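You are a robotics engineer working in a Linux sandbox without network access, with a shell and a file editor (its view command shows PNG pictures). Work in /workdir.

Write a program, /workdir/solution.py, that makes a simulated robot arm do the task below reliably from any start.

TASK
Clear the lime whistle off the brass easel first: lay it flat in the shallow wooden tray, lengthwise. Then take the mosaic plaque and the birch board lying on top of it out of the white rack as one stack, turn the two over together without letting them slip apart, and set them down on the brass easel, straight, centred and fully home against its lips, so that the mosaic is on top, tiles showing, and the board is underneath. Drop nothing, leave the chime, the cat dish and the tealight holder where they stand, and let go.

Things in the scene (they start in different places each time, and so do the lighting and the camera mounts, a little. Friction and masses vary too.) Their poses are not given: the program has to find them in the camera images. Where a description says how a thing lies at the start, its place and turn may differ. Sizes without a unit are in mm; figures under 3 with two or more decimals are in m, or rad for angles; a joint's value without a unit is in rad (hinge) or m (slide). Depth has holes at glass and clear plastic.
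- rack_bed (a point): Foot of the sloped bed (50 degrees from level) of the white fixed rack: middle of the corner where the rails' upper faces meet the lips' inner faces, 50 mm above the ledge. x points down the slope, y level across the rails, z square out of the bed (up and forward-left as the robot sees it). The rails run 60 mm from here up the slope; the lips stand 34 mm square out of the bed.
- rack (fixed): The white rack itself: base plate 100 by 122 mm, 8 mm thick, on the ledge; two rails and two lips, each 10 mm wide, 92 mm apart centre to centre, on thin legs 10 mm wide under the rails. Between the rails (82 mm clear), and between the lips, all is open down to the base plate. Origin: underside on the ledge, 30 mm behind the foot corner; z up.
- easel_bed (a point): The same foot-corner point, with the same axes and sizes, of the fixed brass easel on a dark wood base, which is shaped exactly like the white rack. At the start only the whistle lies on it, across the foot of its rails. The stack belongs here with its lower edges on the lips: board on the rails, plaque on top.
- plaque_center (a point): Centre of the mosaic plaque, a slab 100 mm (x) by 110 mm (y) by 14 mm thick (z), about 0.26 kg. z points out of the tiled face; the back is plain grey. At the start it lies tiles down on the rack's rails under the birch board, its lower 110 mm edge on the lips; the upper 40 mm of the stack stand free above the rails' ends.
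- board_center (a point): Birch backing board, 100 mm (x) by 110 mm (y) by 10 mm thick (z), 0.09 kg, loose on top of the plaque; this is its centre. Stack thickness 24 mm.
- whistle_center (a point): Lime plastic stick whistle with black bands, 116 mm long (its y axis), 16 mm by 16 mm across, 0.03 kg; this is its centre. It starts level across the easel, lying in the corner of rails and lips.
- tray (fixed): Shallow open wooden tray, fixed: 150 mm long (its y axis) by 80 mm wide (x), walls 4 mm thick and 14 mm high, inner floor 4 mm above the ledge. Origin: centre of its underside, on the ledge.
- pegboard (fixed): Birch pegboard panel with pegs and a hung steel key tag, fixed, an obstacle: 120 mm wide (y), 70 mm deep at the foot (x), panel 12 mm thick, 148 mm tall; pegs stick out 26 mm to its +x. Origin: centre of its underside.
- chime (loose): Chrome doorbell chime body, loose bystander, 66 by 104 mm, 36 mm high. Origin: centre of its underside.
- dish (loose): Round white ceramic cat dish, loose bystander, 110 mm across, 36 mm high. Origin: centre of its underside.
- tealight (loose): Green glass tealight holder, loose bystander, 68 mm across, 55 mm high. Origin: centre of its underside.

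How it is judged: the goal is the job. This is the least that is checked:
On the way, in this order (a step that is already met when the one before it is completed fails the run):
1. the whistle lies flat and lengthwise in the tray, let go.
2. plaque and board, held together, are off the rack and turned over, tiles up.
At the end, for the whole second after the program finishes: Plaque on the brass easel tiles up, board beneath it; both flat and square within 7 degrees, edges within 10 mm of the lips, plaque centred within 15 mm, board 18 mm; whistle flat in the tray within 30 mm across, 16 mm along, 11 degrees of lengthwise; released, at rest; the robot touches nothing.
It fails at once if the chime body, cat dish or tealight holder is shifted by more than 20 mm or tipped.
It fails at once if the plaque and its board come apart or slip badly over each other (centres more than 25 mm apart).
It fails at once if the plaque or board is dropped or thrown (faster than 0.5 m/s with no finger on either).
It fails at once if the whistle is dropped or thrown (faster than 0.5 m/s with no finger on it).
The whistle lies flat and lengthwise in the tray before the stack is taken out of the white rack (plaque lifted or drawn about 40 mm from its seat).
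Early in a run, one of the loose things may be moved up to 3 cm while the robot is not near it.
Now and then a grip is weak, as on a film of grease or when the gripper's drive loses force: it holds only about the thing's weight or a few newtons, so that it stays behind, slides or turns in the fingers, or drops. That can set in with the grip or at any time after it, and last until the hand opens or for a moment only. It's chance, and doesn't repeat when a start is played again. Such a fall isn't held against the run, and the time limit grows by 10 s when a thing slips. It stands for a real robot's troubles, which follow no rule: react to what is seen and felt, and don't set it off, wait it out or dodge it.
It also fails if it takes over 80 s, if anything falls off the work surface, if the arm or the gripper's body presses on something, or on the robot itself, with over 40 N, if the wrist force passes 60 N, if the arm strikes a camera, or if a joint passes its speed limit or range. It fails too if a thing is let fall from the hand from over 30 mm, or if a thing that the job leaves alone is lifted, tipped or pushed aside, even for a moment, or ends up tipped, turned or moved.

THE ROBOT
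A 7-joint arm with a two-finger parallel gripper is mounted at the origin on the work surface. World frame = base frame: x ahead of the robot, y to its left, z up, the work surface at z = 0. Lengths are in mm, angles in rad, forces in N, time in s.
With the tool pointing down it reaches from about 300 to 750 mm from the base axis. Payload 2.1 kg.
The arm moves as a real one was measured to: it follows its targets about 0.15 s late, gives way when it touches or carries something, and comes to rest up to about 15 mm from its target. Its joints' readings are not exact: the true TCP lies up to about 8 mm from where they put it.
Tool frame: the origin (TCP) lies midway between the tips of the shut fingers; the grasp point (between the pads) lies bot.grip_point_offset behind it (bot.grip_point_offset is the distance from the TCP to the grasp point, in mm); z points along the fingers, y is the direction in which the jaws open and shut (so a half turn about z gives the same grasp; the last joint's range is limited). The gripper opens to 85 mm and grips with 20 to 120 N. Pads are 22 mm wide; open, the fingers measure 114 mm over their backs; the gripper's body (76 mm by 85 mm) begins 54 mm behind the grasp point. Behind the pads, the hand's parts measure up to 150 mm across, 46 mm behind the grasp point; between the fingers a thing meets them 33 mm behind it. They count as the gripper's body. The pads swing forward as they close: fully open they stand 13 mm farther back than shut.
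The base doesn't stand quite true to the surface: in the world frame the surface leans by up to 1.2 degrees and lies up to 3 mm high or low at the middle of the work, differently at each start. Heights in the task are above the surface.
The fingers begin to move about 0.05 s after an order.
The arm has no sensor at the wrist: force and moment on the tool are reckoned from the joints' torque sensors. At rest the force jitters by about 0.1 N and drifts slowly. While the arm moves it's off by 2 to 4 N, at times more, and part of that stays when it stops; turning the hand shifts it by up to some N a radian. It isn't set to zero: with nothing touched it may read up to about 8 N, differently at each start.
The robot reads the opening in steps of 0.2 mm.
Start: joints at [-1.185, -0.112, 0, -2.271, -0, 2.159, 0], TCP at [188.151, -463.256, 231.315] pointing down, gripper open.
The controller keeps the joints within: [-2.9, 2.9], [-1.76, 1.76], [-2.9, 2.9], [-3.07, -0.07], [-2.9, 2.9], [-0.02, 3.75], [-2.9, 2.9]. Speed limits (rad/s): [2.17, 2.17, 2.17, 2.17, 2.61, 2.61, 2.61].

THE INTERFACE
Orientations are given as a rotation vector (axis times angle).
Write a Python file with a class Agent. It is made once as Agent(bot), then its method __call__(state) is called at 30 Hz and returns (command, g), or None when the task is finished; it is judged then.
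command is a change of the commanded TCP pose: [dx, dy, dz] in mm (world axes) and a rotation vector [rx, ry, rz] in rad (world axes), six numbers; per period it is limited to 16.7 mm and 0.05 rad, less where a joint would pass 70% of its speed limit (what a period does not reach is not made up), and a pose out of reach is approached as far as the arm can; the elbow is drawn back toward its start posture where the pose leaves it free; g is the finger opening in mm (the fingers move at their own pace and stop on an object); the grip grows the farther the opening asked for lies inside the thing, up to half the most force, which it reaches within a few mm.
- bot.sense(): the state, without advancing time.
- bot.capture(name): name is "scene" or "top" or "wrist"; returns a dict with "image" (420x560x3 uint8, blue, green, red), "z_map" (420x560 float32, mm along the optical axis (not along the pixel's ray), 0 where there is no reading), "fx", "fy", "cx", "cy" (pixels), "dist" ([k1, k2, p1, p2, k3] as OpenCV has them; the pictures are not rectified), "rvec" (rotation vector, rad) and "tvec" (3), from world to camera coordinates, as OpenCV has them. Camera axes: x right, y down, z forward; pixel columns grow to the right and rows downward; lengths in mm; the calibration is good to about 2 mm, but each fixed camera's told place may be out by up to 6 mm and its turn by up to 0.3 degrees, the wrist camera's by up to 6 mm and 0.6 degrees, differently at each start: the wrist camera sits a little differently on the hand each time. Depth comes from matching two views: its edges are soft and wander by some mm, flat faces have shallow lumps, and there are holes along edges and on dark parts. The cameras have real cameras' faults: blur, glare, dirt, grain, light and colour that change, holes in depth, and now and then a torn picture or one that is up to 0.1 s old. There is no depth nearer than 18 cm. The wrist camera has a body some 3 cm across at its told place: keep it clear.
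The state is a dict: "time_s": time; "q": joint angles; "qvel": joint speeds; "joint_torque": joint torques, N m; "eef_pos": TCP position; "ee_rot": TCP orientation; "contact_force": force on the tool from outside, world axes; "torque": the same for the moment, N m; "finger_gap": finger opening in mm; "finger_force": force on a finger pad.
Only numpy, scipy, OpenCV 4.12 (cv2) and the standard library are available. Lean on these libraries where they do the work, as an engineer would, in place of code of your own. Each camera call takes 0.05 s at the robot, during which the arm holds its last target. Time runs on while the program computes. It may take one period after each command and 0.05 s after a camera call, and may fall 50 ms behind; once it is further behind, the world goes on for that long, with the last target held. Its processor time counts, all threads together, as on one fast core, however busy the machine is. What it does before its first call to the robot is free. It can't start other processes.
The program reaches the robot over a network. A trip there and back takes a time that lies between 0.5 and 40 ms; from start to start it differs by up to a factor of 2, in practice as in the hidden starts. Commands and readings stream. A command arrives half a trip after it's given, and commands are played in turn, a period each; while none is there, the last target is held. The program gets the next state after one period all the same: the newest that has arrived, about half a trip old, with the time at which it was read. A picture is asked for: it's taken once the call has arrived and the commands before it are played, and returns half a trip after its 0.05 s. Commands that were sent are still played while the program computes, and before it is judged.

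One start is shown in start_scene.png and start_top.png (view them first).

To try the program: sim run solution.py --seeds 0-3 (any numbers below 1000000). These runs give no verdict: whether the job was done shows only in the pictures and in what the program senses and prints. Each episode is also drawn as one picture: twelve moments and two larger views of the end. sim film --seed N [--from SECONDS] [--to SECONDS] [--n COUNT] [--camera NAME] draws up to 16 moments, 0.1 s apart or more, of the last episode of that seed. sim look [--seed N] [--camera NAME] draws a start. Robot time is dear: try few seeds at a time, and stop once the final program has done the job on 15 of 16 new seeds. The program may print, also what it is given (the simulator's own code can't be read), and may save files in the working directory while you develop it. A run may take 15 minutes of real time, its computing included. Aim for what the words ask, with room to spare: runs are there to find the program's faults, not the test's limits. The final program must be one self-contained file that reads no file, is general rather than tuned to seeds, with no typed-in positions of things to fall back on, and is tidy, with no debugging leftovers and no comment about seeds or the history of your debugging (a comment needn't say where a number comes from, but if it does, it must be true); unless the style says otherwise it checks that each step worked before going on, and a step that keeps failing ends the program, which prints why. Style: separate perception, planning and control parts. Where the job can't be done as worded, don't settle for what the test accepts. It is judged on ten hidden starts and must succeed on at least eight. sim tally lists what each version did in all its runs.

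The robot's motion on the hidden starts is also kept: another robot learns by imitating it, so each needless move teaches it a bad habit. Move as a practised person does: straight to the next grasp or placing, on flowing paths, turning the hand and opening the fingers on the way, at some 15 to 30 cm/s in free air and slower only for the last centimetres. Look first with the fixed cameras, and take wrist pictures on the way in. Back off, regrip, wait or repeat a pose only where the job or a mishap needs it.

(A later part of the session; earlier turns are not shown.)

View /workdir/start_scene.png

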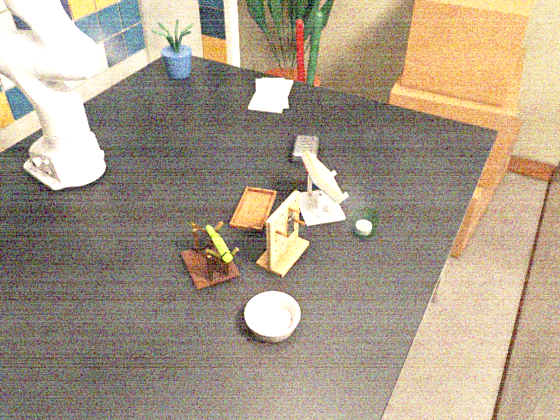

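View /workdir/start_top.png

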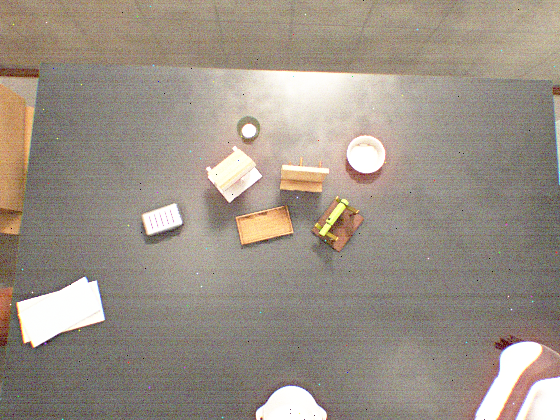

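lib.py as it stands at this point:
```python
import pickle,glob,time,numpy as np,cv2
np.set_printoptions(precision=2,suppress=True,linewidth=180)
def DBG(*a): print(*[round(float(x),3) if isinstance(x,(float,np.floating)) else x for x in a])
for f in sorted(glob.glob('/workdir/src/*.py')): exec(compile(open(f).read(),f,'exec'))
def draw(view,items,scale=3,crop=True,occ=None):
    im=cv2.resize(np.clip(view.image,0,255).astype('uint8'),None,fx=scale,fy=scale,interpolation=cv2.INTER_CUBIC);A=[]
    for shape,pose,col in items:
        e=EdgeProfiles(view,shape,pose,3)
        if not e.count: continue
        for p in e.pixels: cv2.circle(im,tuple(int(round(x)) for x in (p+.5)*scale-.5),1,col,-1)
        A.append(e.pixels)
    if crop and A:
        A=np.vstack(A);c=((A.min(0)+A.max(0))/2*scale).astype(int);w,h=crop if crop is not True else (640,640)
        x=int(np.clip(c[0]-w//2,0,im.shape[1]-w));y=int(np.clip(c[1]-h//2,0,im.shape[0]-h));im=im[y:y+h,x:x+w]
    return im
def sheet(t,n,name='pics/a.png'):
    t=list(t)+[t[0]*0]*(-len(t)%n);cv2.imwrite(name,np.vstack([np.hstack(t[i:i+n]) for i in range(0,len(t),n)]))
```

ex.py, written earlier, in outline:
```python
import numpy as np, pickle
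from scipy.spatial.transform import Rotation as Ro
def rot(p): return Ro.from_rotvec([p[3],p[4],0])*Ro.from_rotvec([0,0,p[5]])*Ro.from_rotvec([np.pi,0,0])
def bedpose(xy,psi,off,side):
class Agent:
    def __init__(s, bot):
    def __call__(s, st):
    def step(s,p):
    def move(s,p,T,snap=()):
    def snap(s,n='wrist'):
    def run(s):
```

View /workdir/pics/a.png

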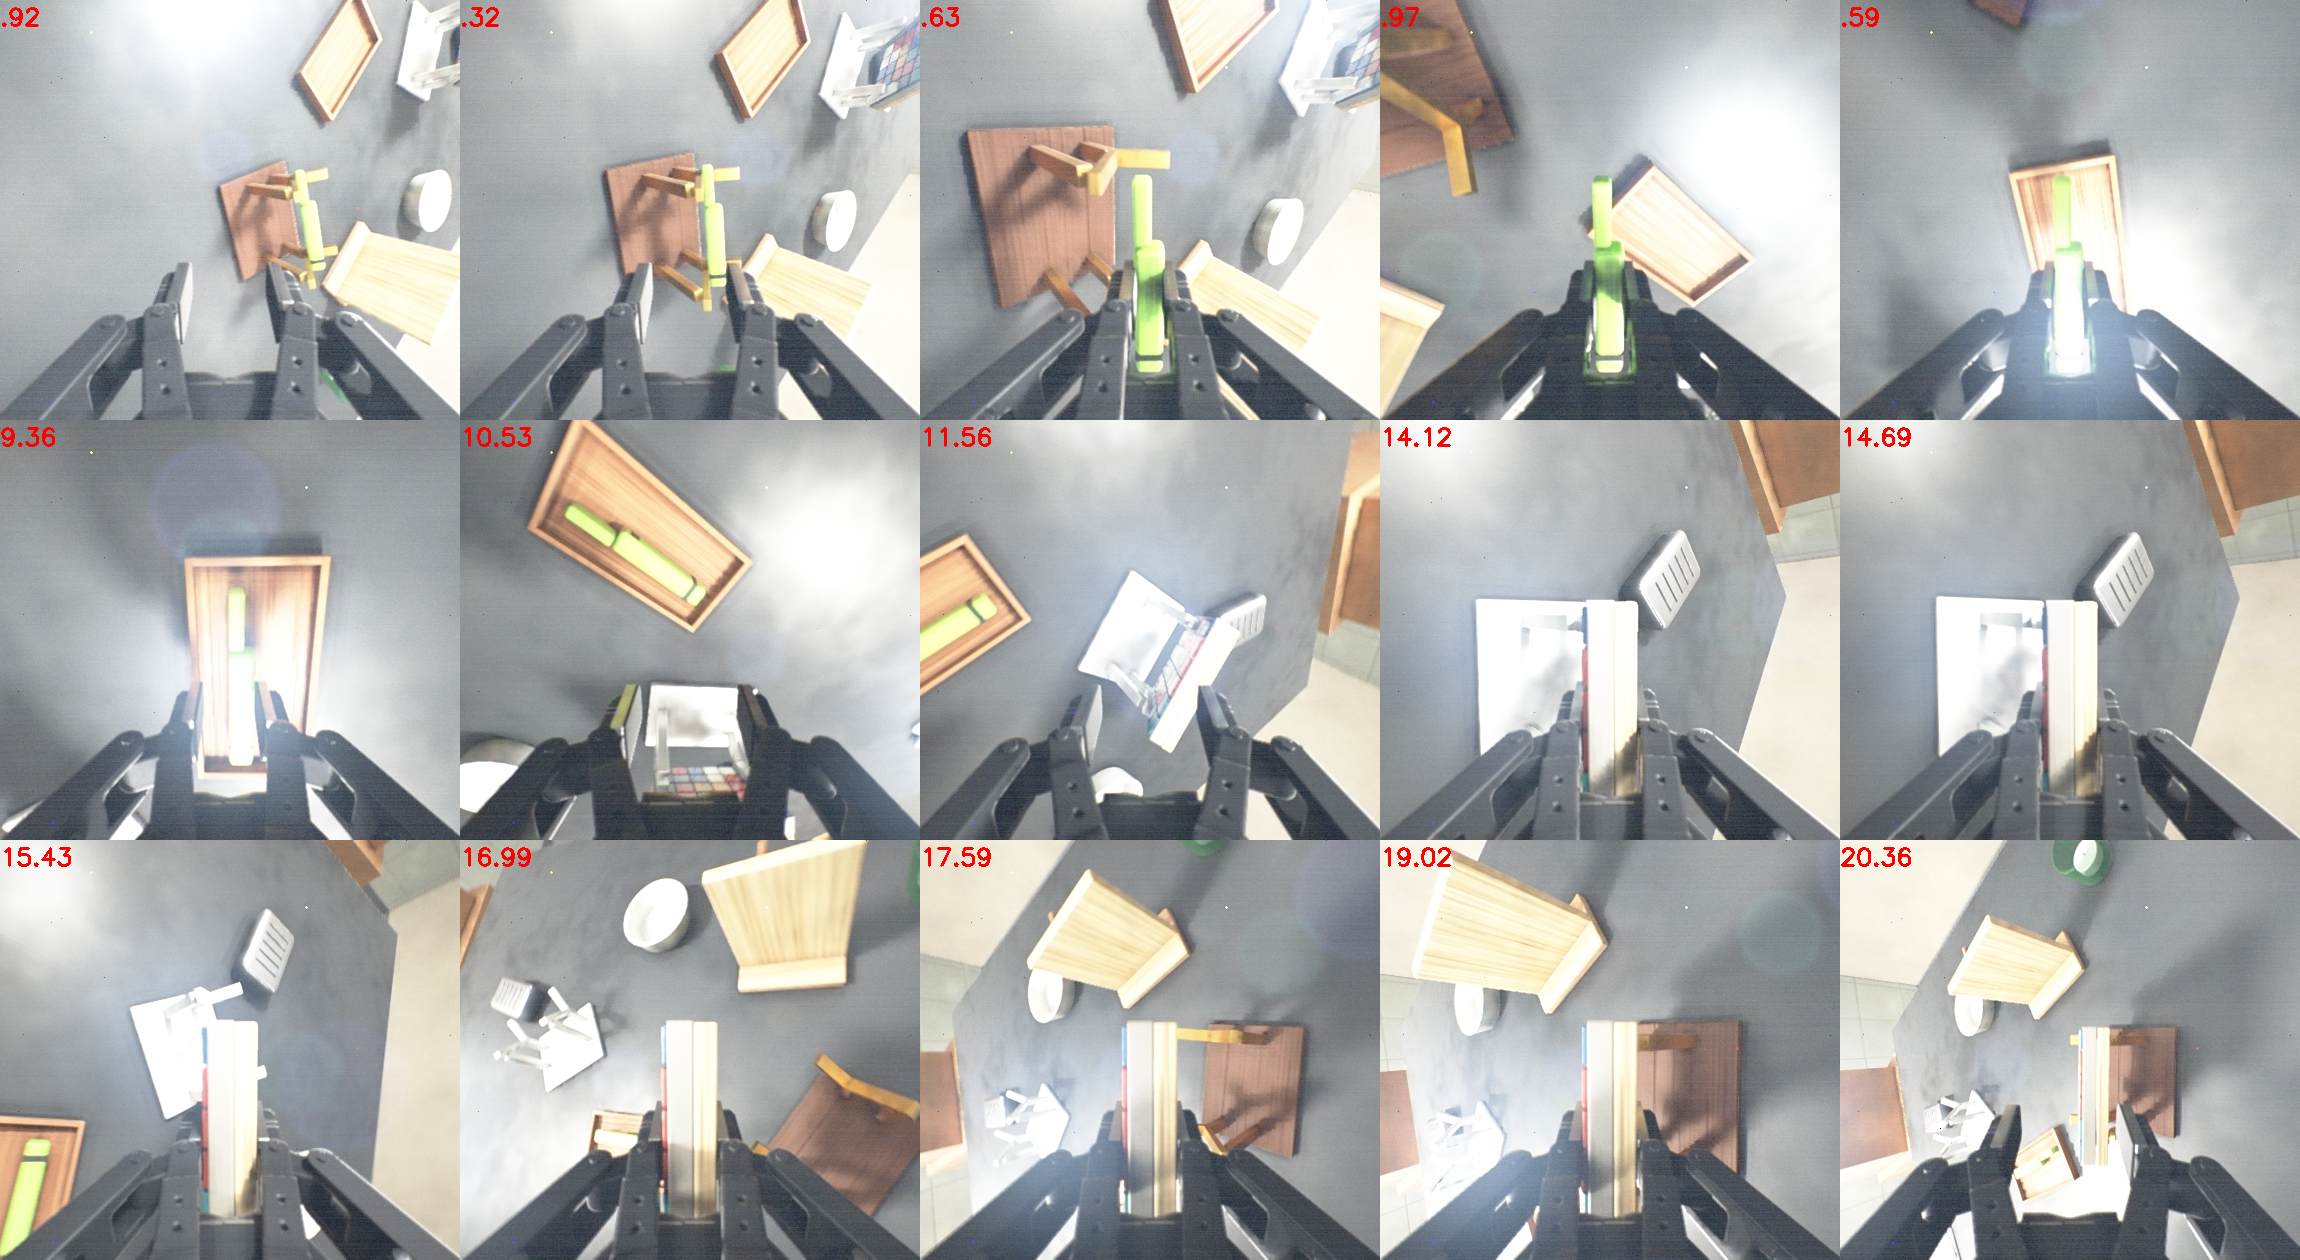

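```bash
cd /workdir; cat > idf.py <<'E'
from lib import *
import ex
from scipy.optimize import least_squares
sets=[]
log,_=pickle.load(open('data/ex0.pkl','rb'));log=log[:480]
sets.append(([l[2] for l in log],np.array([l[0] for l in log])))
d=pickle.load(open(sorted(glob.glob('data/r*.pkl'))[0],'rb'))
sets.append(([l[0] for l in d['log']],np.array([l[1]+l[2] for l in d['log']])))
D=[]
for S,C in sets:
    K=Kinematics(S[0]['q']);t=np.array([s['time_s'] for s in S]);tc=np.r_[t[1:]-1/30,t[-1]]
    Qc=K.follow(S[0]['q'],[frame_of(c) for c in C],1)[0];Q=np.array([s['q'] for s in S])
    J=np.array([K.forward(q)[2] for q in Q]);print('ik diff',np.abs(Qc-Q)[-1])
    D.append((t,tc,Qc,Q,J,K,[frame(s['eef_pos'],s['ee_rot']) for s in S]))
def sim(x,t,tc,Qc):
    dt=1/120;ts=np.arange(0,t[-1]+dt,dt);u=np.c_[[np.interp(ts-x[0],tc,Qc[:,j]) for j in range(7)]].T
    d,tau,t2=x[1:8],x[8:15],x[15];y=u.copy();z=u.copy()
    a=1-np.exp(-dt/tau);b=1-np.exp(-dt/t2)
    for i in range(1,len(ts)):
        z[i]=z[i-1]+b*(u[i]-z[i-1]);e=z[i]-y[i-1];y[i]=y[i-1]+a*(e-np.clip(e,-d,d))
    return np.c_[[np.interp(t,ts,y[:,j]) for j in range(7)]].T
def res(x,k=None):
    out=[]
    for t,tc,Qc,Q,J,K,T in D:
        y=sim(x,t,tc,Qc)[::3];r=[]
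        for q,m in zip(y,T[::3]):
            F=K.forward(q)[0];r.append(np.r_[F[:3,3]-m[:3,3],150*cv2.Rodrigues(F[:3,:3]@m[:3,:3].T)[0].ravel()])
        out.append(np.array(r))
    return out if k else np.vstack(out).ravel()
x0=np.r_[.03,[.01]*7,[.1]*7,.03]
r=least_squares(res,x0,bounds=(1e-4,.4),loss='soft_l1',x_scale=x0,max_nfev=15,diff_step=1e-2)
np.set_printoptions(precision=4);print(r.x[0],r.x[1:8],r.x[8:15],r.x[15])
for o in res(r.x,1):print(o.mean(0),o.std(0))
E
OMP_NUM_THREADS=1 python3 idf.py
cat > t6.py <<'E'
from lib import *
d=pickle.load(open(sorted(glob.glob('data/r*.pkl'))[0],'rb'));t=[];tray=d['layout'][2]
for i,pose,tool in [d['views'][k] for k in(1,2,4,5,6,7)]:
    v=View(d['pics'][i][1]);v.pose=pose;v.hand=tool,Shape(hand_boxes(d['pics'][i][2]['finger_gap']))
    p=measure_fixture(v,TRAY,tray)
    t.append(draw(v,[(TRAY,p if p is not None else tray,(255,0,0))],3,(640,700)))
sheet(t,3)
E
python3 t6.py
```

View /workdir/pics/a.png

```text
ik diff [0.04 0.   0.03 0.01 0.02 0.06 0.05]
ik diff [0.01 0.01 0.01 0.02 0.02 0.01 0.02]
0.13526935714158517 [0.0035 0.0024 0.0018 0.0023 0.0246 0.0167 0.0278] [0.0595 0.0969 0.0366 0.1108 0.0717 0.1114 0.1196] 0.00020448796634796318
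[ 0.2127  0.1131  0.463  -1.1046 -1.0966  1.8427] [2.3481 2.1679 2.6183 1.3882 2.171  3.5001]
[ 0.8014 -0.1682  3.5792  0.4072 -1.0657 -0.1797] [3.6078 2.582  4.5699 1.7491 1.4373 0.8888]
fixture [413.63 100.02  -3.12] 9.684 moved [-12.77 -19.95  -8.95] 0.67
fixture [414.21 107.65  -2.97] 11.28 moved [-12.2  -12.32  -8.8 ] 1.0
fixture [425.56 110.84   2.98] 11.39 moved [-0.85 -9.13 -2.85] 0.721
fixture [426.1  119.98   6.15] 10.53 moved [-0.3   0.    0.32] 0.644
fixture [425.01 119.36   6.64] 12.02 moved [-1.4  -0.61  0.81] 0.879
fixture [428.95 116.26   6.64] 11.558 moved [ 2.55 -3.71  0.81] 1.0
```

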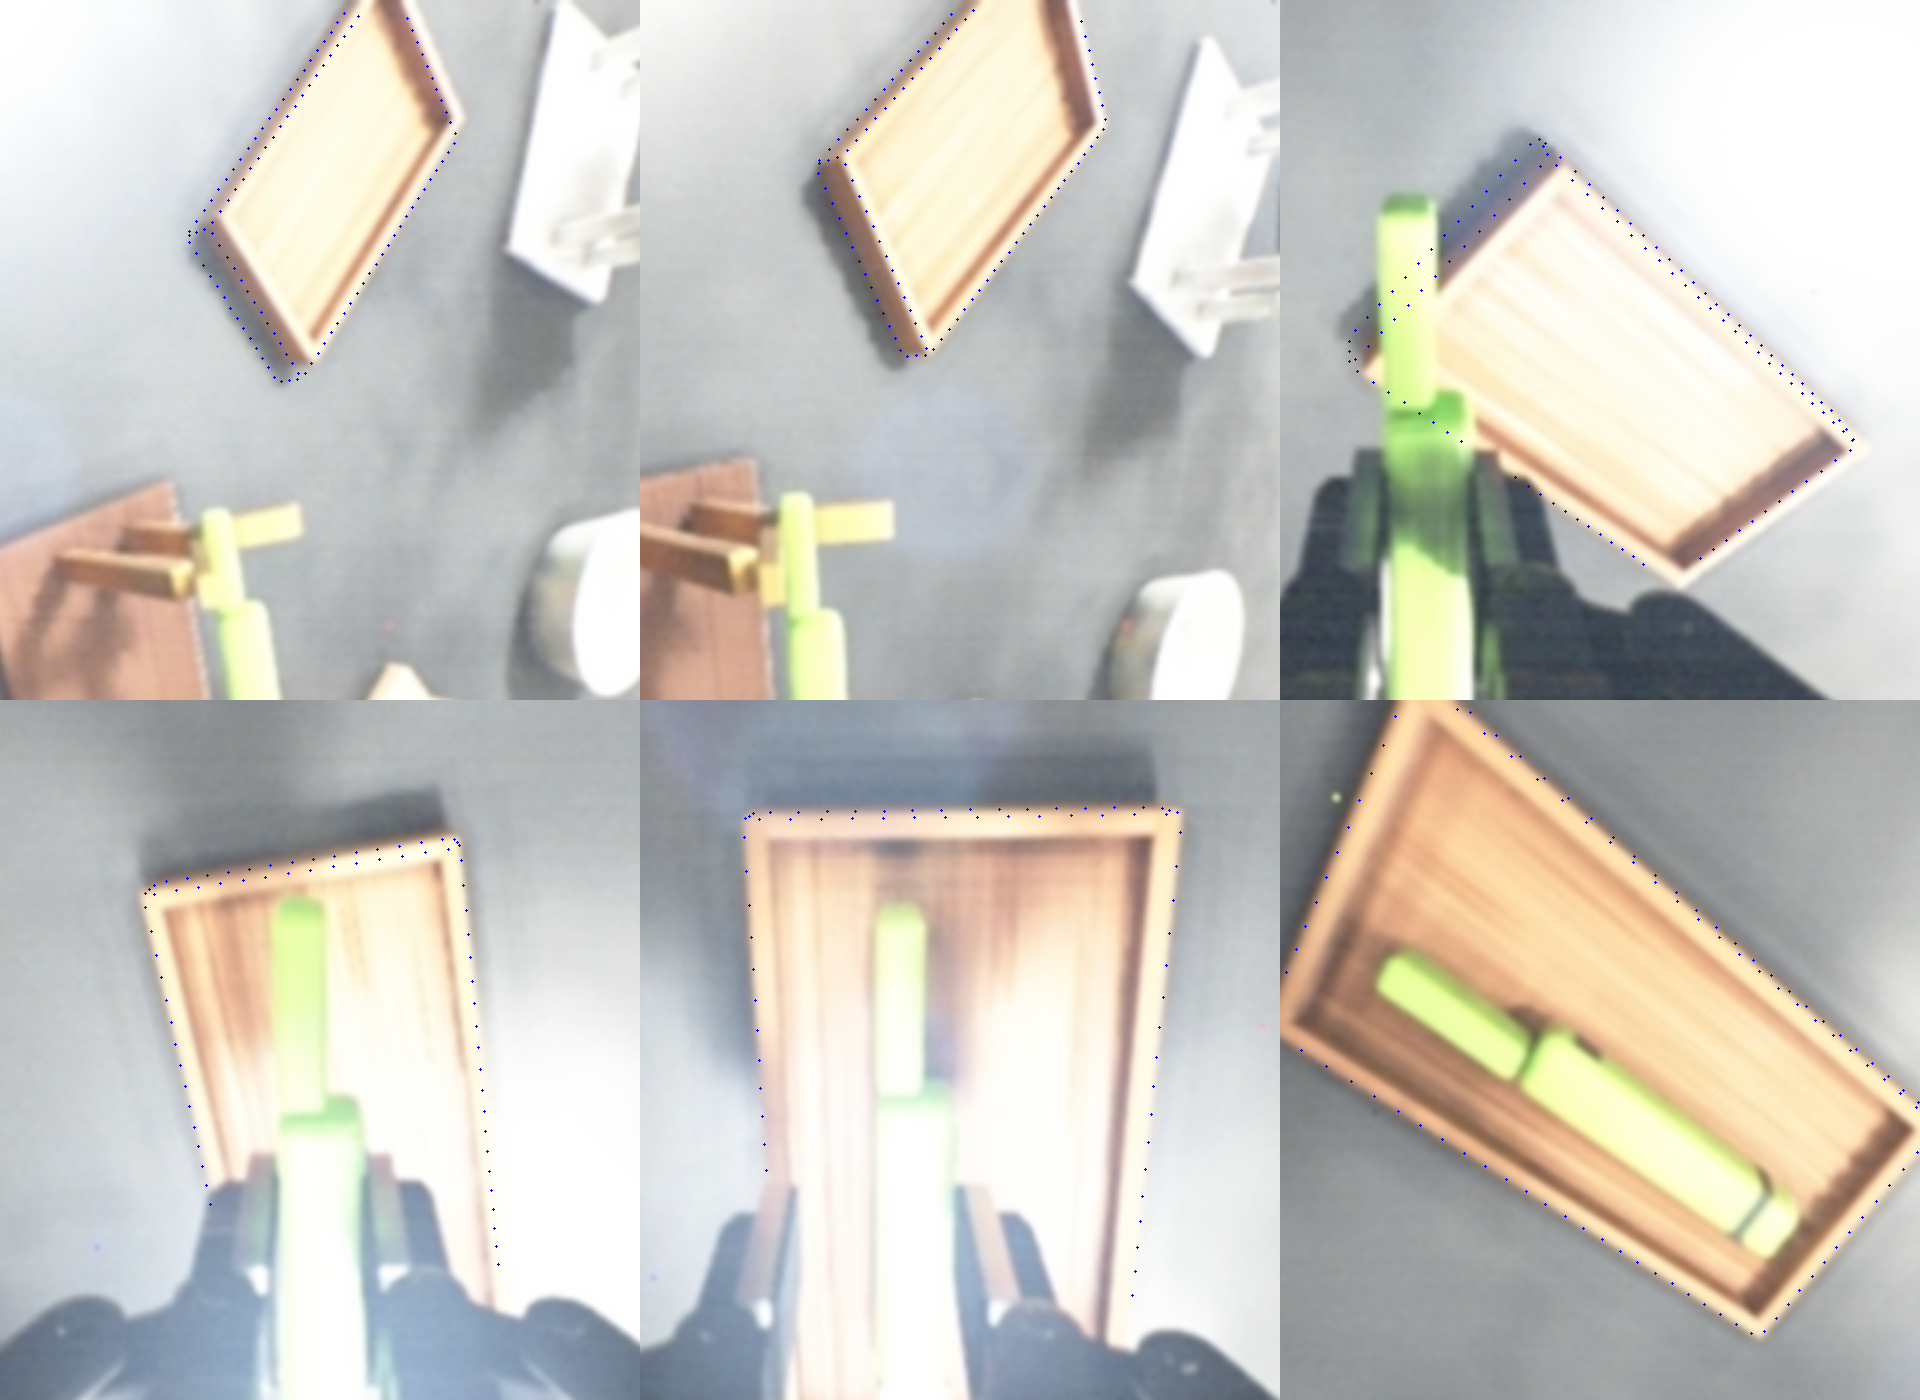

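```bash
cd /workdir; python3 - <<'E'
s=open('idf.py').read()
s=s.replace("d['log']","d['log'][:360]").replace("x0=np.r_[.03,[.01]*7,[.1]*7,.03]","x0=np.r_[.07,.003,.003,.003,.003,.02,.015,.03,[.07]*7,.06]")
s=s.replace("for o in res(r.x,1):print(o.mean(0),o.std(0))","""for o in res(r.x,1):print(o.mean(0),o.std(0))
f=lambda y:np.r_[y[:8],[y[8]]*7,y[9]]
y0=np.r_[r.x[:8],.08,.03];r=least_squares(lambda y:res(f(y)),y0,bounds=(1e-4,.4),loss='soft_l1',x_scale=y0,max_nfev=15,diff_step=1e-2);print(r.x)
for o in res(f(r.x),1):print(o.mean(0),o.std(0))
print(np.round(res(f(r.x),1)[1][15:100:2],1))""")
open('idf.py','w').write(s)
E
OMP_NUM_THREADS=1 python3 idf.py
```

```text
ik diff [0.04 0.   0.03 0.01 0.02 0.06 0.05]
ik diff [0.01 0.02 0.01 0.01 0.03 0.01 0.02]
0.1267390527368911 [0.0036 0.0023 0.0018 0.0024 0.0252 0.017  0.0283] [0.0664 0.103  0.0421 0.1152 0.0787 0.1158 0.1252] 0.00035260164066854715
[ 0.2069  0.1531  0.4327 -1.0904 -1.082   1.8448] [2.2857 2.1568 2.6125 1.3971 2.1999 3.4393]
[ 0.337  -0.4808  1.3913 -0.354  -0.3265 -0.2087] [3.2304 2.4745 2.6931 1.1281 0.9627 0.9427]
[0.1204 0.0022 0.0048 0.0001 0.004  0.0287 0.0224 0.0387 0.0654 0.0232]
[-0.1119  0.4131  0.7866 -1.0888 -1.0786  1.7411] [2.3859 2.9647 2.3905 1.5355 2.8618 3.3526]
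[-0.0486 -0.611   1.1614 -0.3727 -0.106  -0.4716] [3.8757 2.7407 3.0177 1.2589 1.0864 0.9354]
[[-0.5 -7.2  2.2 -1.1 -0.6 -0. ]
 [-0.3 -3.8 -1.   0.3  0.3  0.5]
 [ 0.4 -0.4 -1.4  1.7  0.8  0.9]
 [-0.8 -0.9 -0.3  1.   1.1  0.7]
 [ 0.4  3.8 -1.9  0.6  2.   0.4]
 [ 0.1  1.9 -3.3  0.1  2.2 -0.2]
 [ 0.7 -0.5 -0.4 -0.1  1.4 -0.8]
 [ 2.2  0.2  2.2 -0.3  0.9 -0.7]
 [ 2.5  0.5  3.  -0.3  0.8 -0.6]
 [ 2.2  1.6  2.6 -0.2  1.  -0.3]
 [-0.4  0.8 -0.3 -0.3  1.9 -0. ]
 [-0.5  0.6 -0.5 -0.4  2.  -0.1]
 [-1.9 -1.6  0.7 -1.   2.  -0.6]
 [-2.6 -1.9  9.2 -1.4  0.6 -0.9]
 [-6.1  1.1  2.3 -1.8 -0.2 -0.2]
 [-2.5  2.9  1.5 -0.7  0.3 -1.8]
 [-4.1  1.   3.6 -2.7 -0.9 -1.4]
 [-6.5 -2.1  4.  -3.2 -1.5 -0.6]
 [-6.  -2.2  2.2 -2.9 -1.2 -0.3]
 [-4.9 -2.7  0.9 -2.5 -1.1 -0.4]
 [-4.4 -3.9  0.5 -2.1 -1.  -0.5]
 [-3.4 -3.8  1.2 -1.6 -1.  -1.3]
 [-1.9 -2.7  1.8 -1.8 -2.1 -0.4]
 [ 2.7 -5.5 -0.9 -0.2 -1.4 -1.7]
 [ 7.6 -1.4 -1.5  1.3 -1.4 -4.2]
 [ 4.3  0.7 -6.   1.1  0.5 -3.6]
 [ 2.6 -0.4 -5.8 -0.4  0.7 -0.8]
 [ 2.  -1.2 -0.5 -1.3 -0.2 -0.6]
 [-0.6 -2.4 -2.7 -1.3  0.2 -0.3]
 [ 1.4 -1.8 -2.7 -0.9 -0.1 -0.4]
 [ 2.4 -0.5  0.5 -1.  -1.1  0.2]
 [ 1.4  1.6 11.9 -1.6 -2.5  0.3]
 [-4.4 -0.8  6.9 -1.3 -1.5 -0.8]
 [-0.6 -1.6  4.9 -1.  -2.4 -1.5]
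 [-0.5 -0.3  2.7 -1.1 -1.9  0.3]
 [-3.5 -0.9  0.8 -0.9 -0.9 -1.4]
 [-4.9 -1.3  0.5 -0.8 -0.5 -1.6]
 [-5.6 -0.3  0.5 -0.5  0.1 -1.1]
 [-6.6  0.  -0.3 -0.6  0.4  0.3]
 [-5.6  0.2  2.6 -0.2 -0.4  0.3]
 [-5.4 -0.7 -1.  -0.1  0.9 -0.7]
 [ 1.  -0.2  2.   0.7  0.1 -1.6]
 [ 5.4 -1.1  3.3  1.4 -0.1 -2. ]]
```

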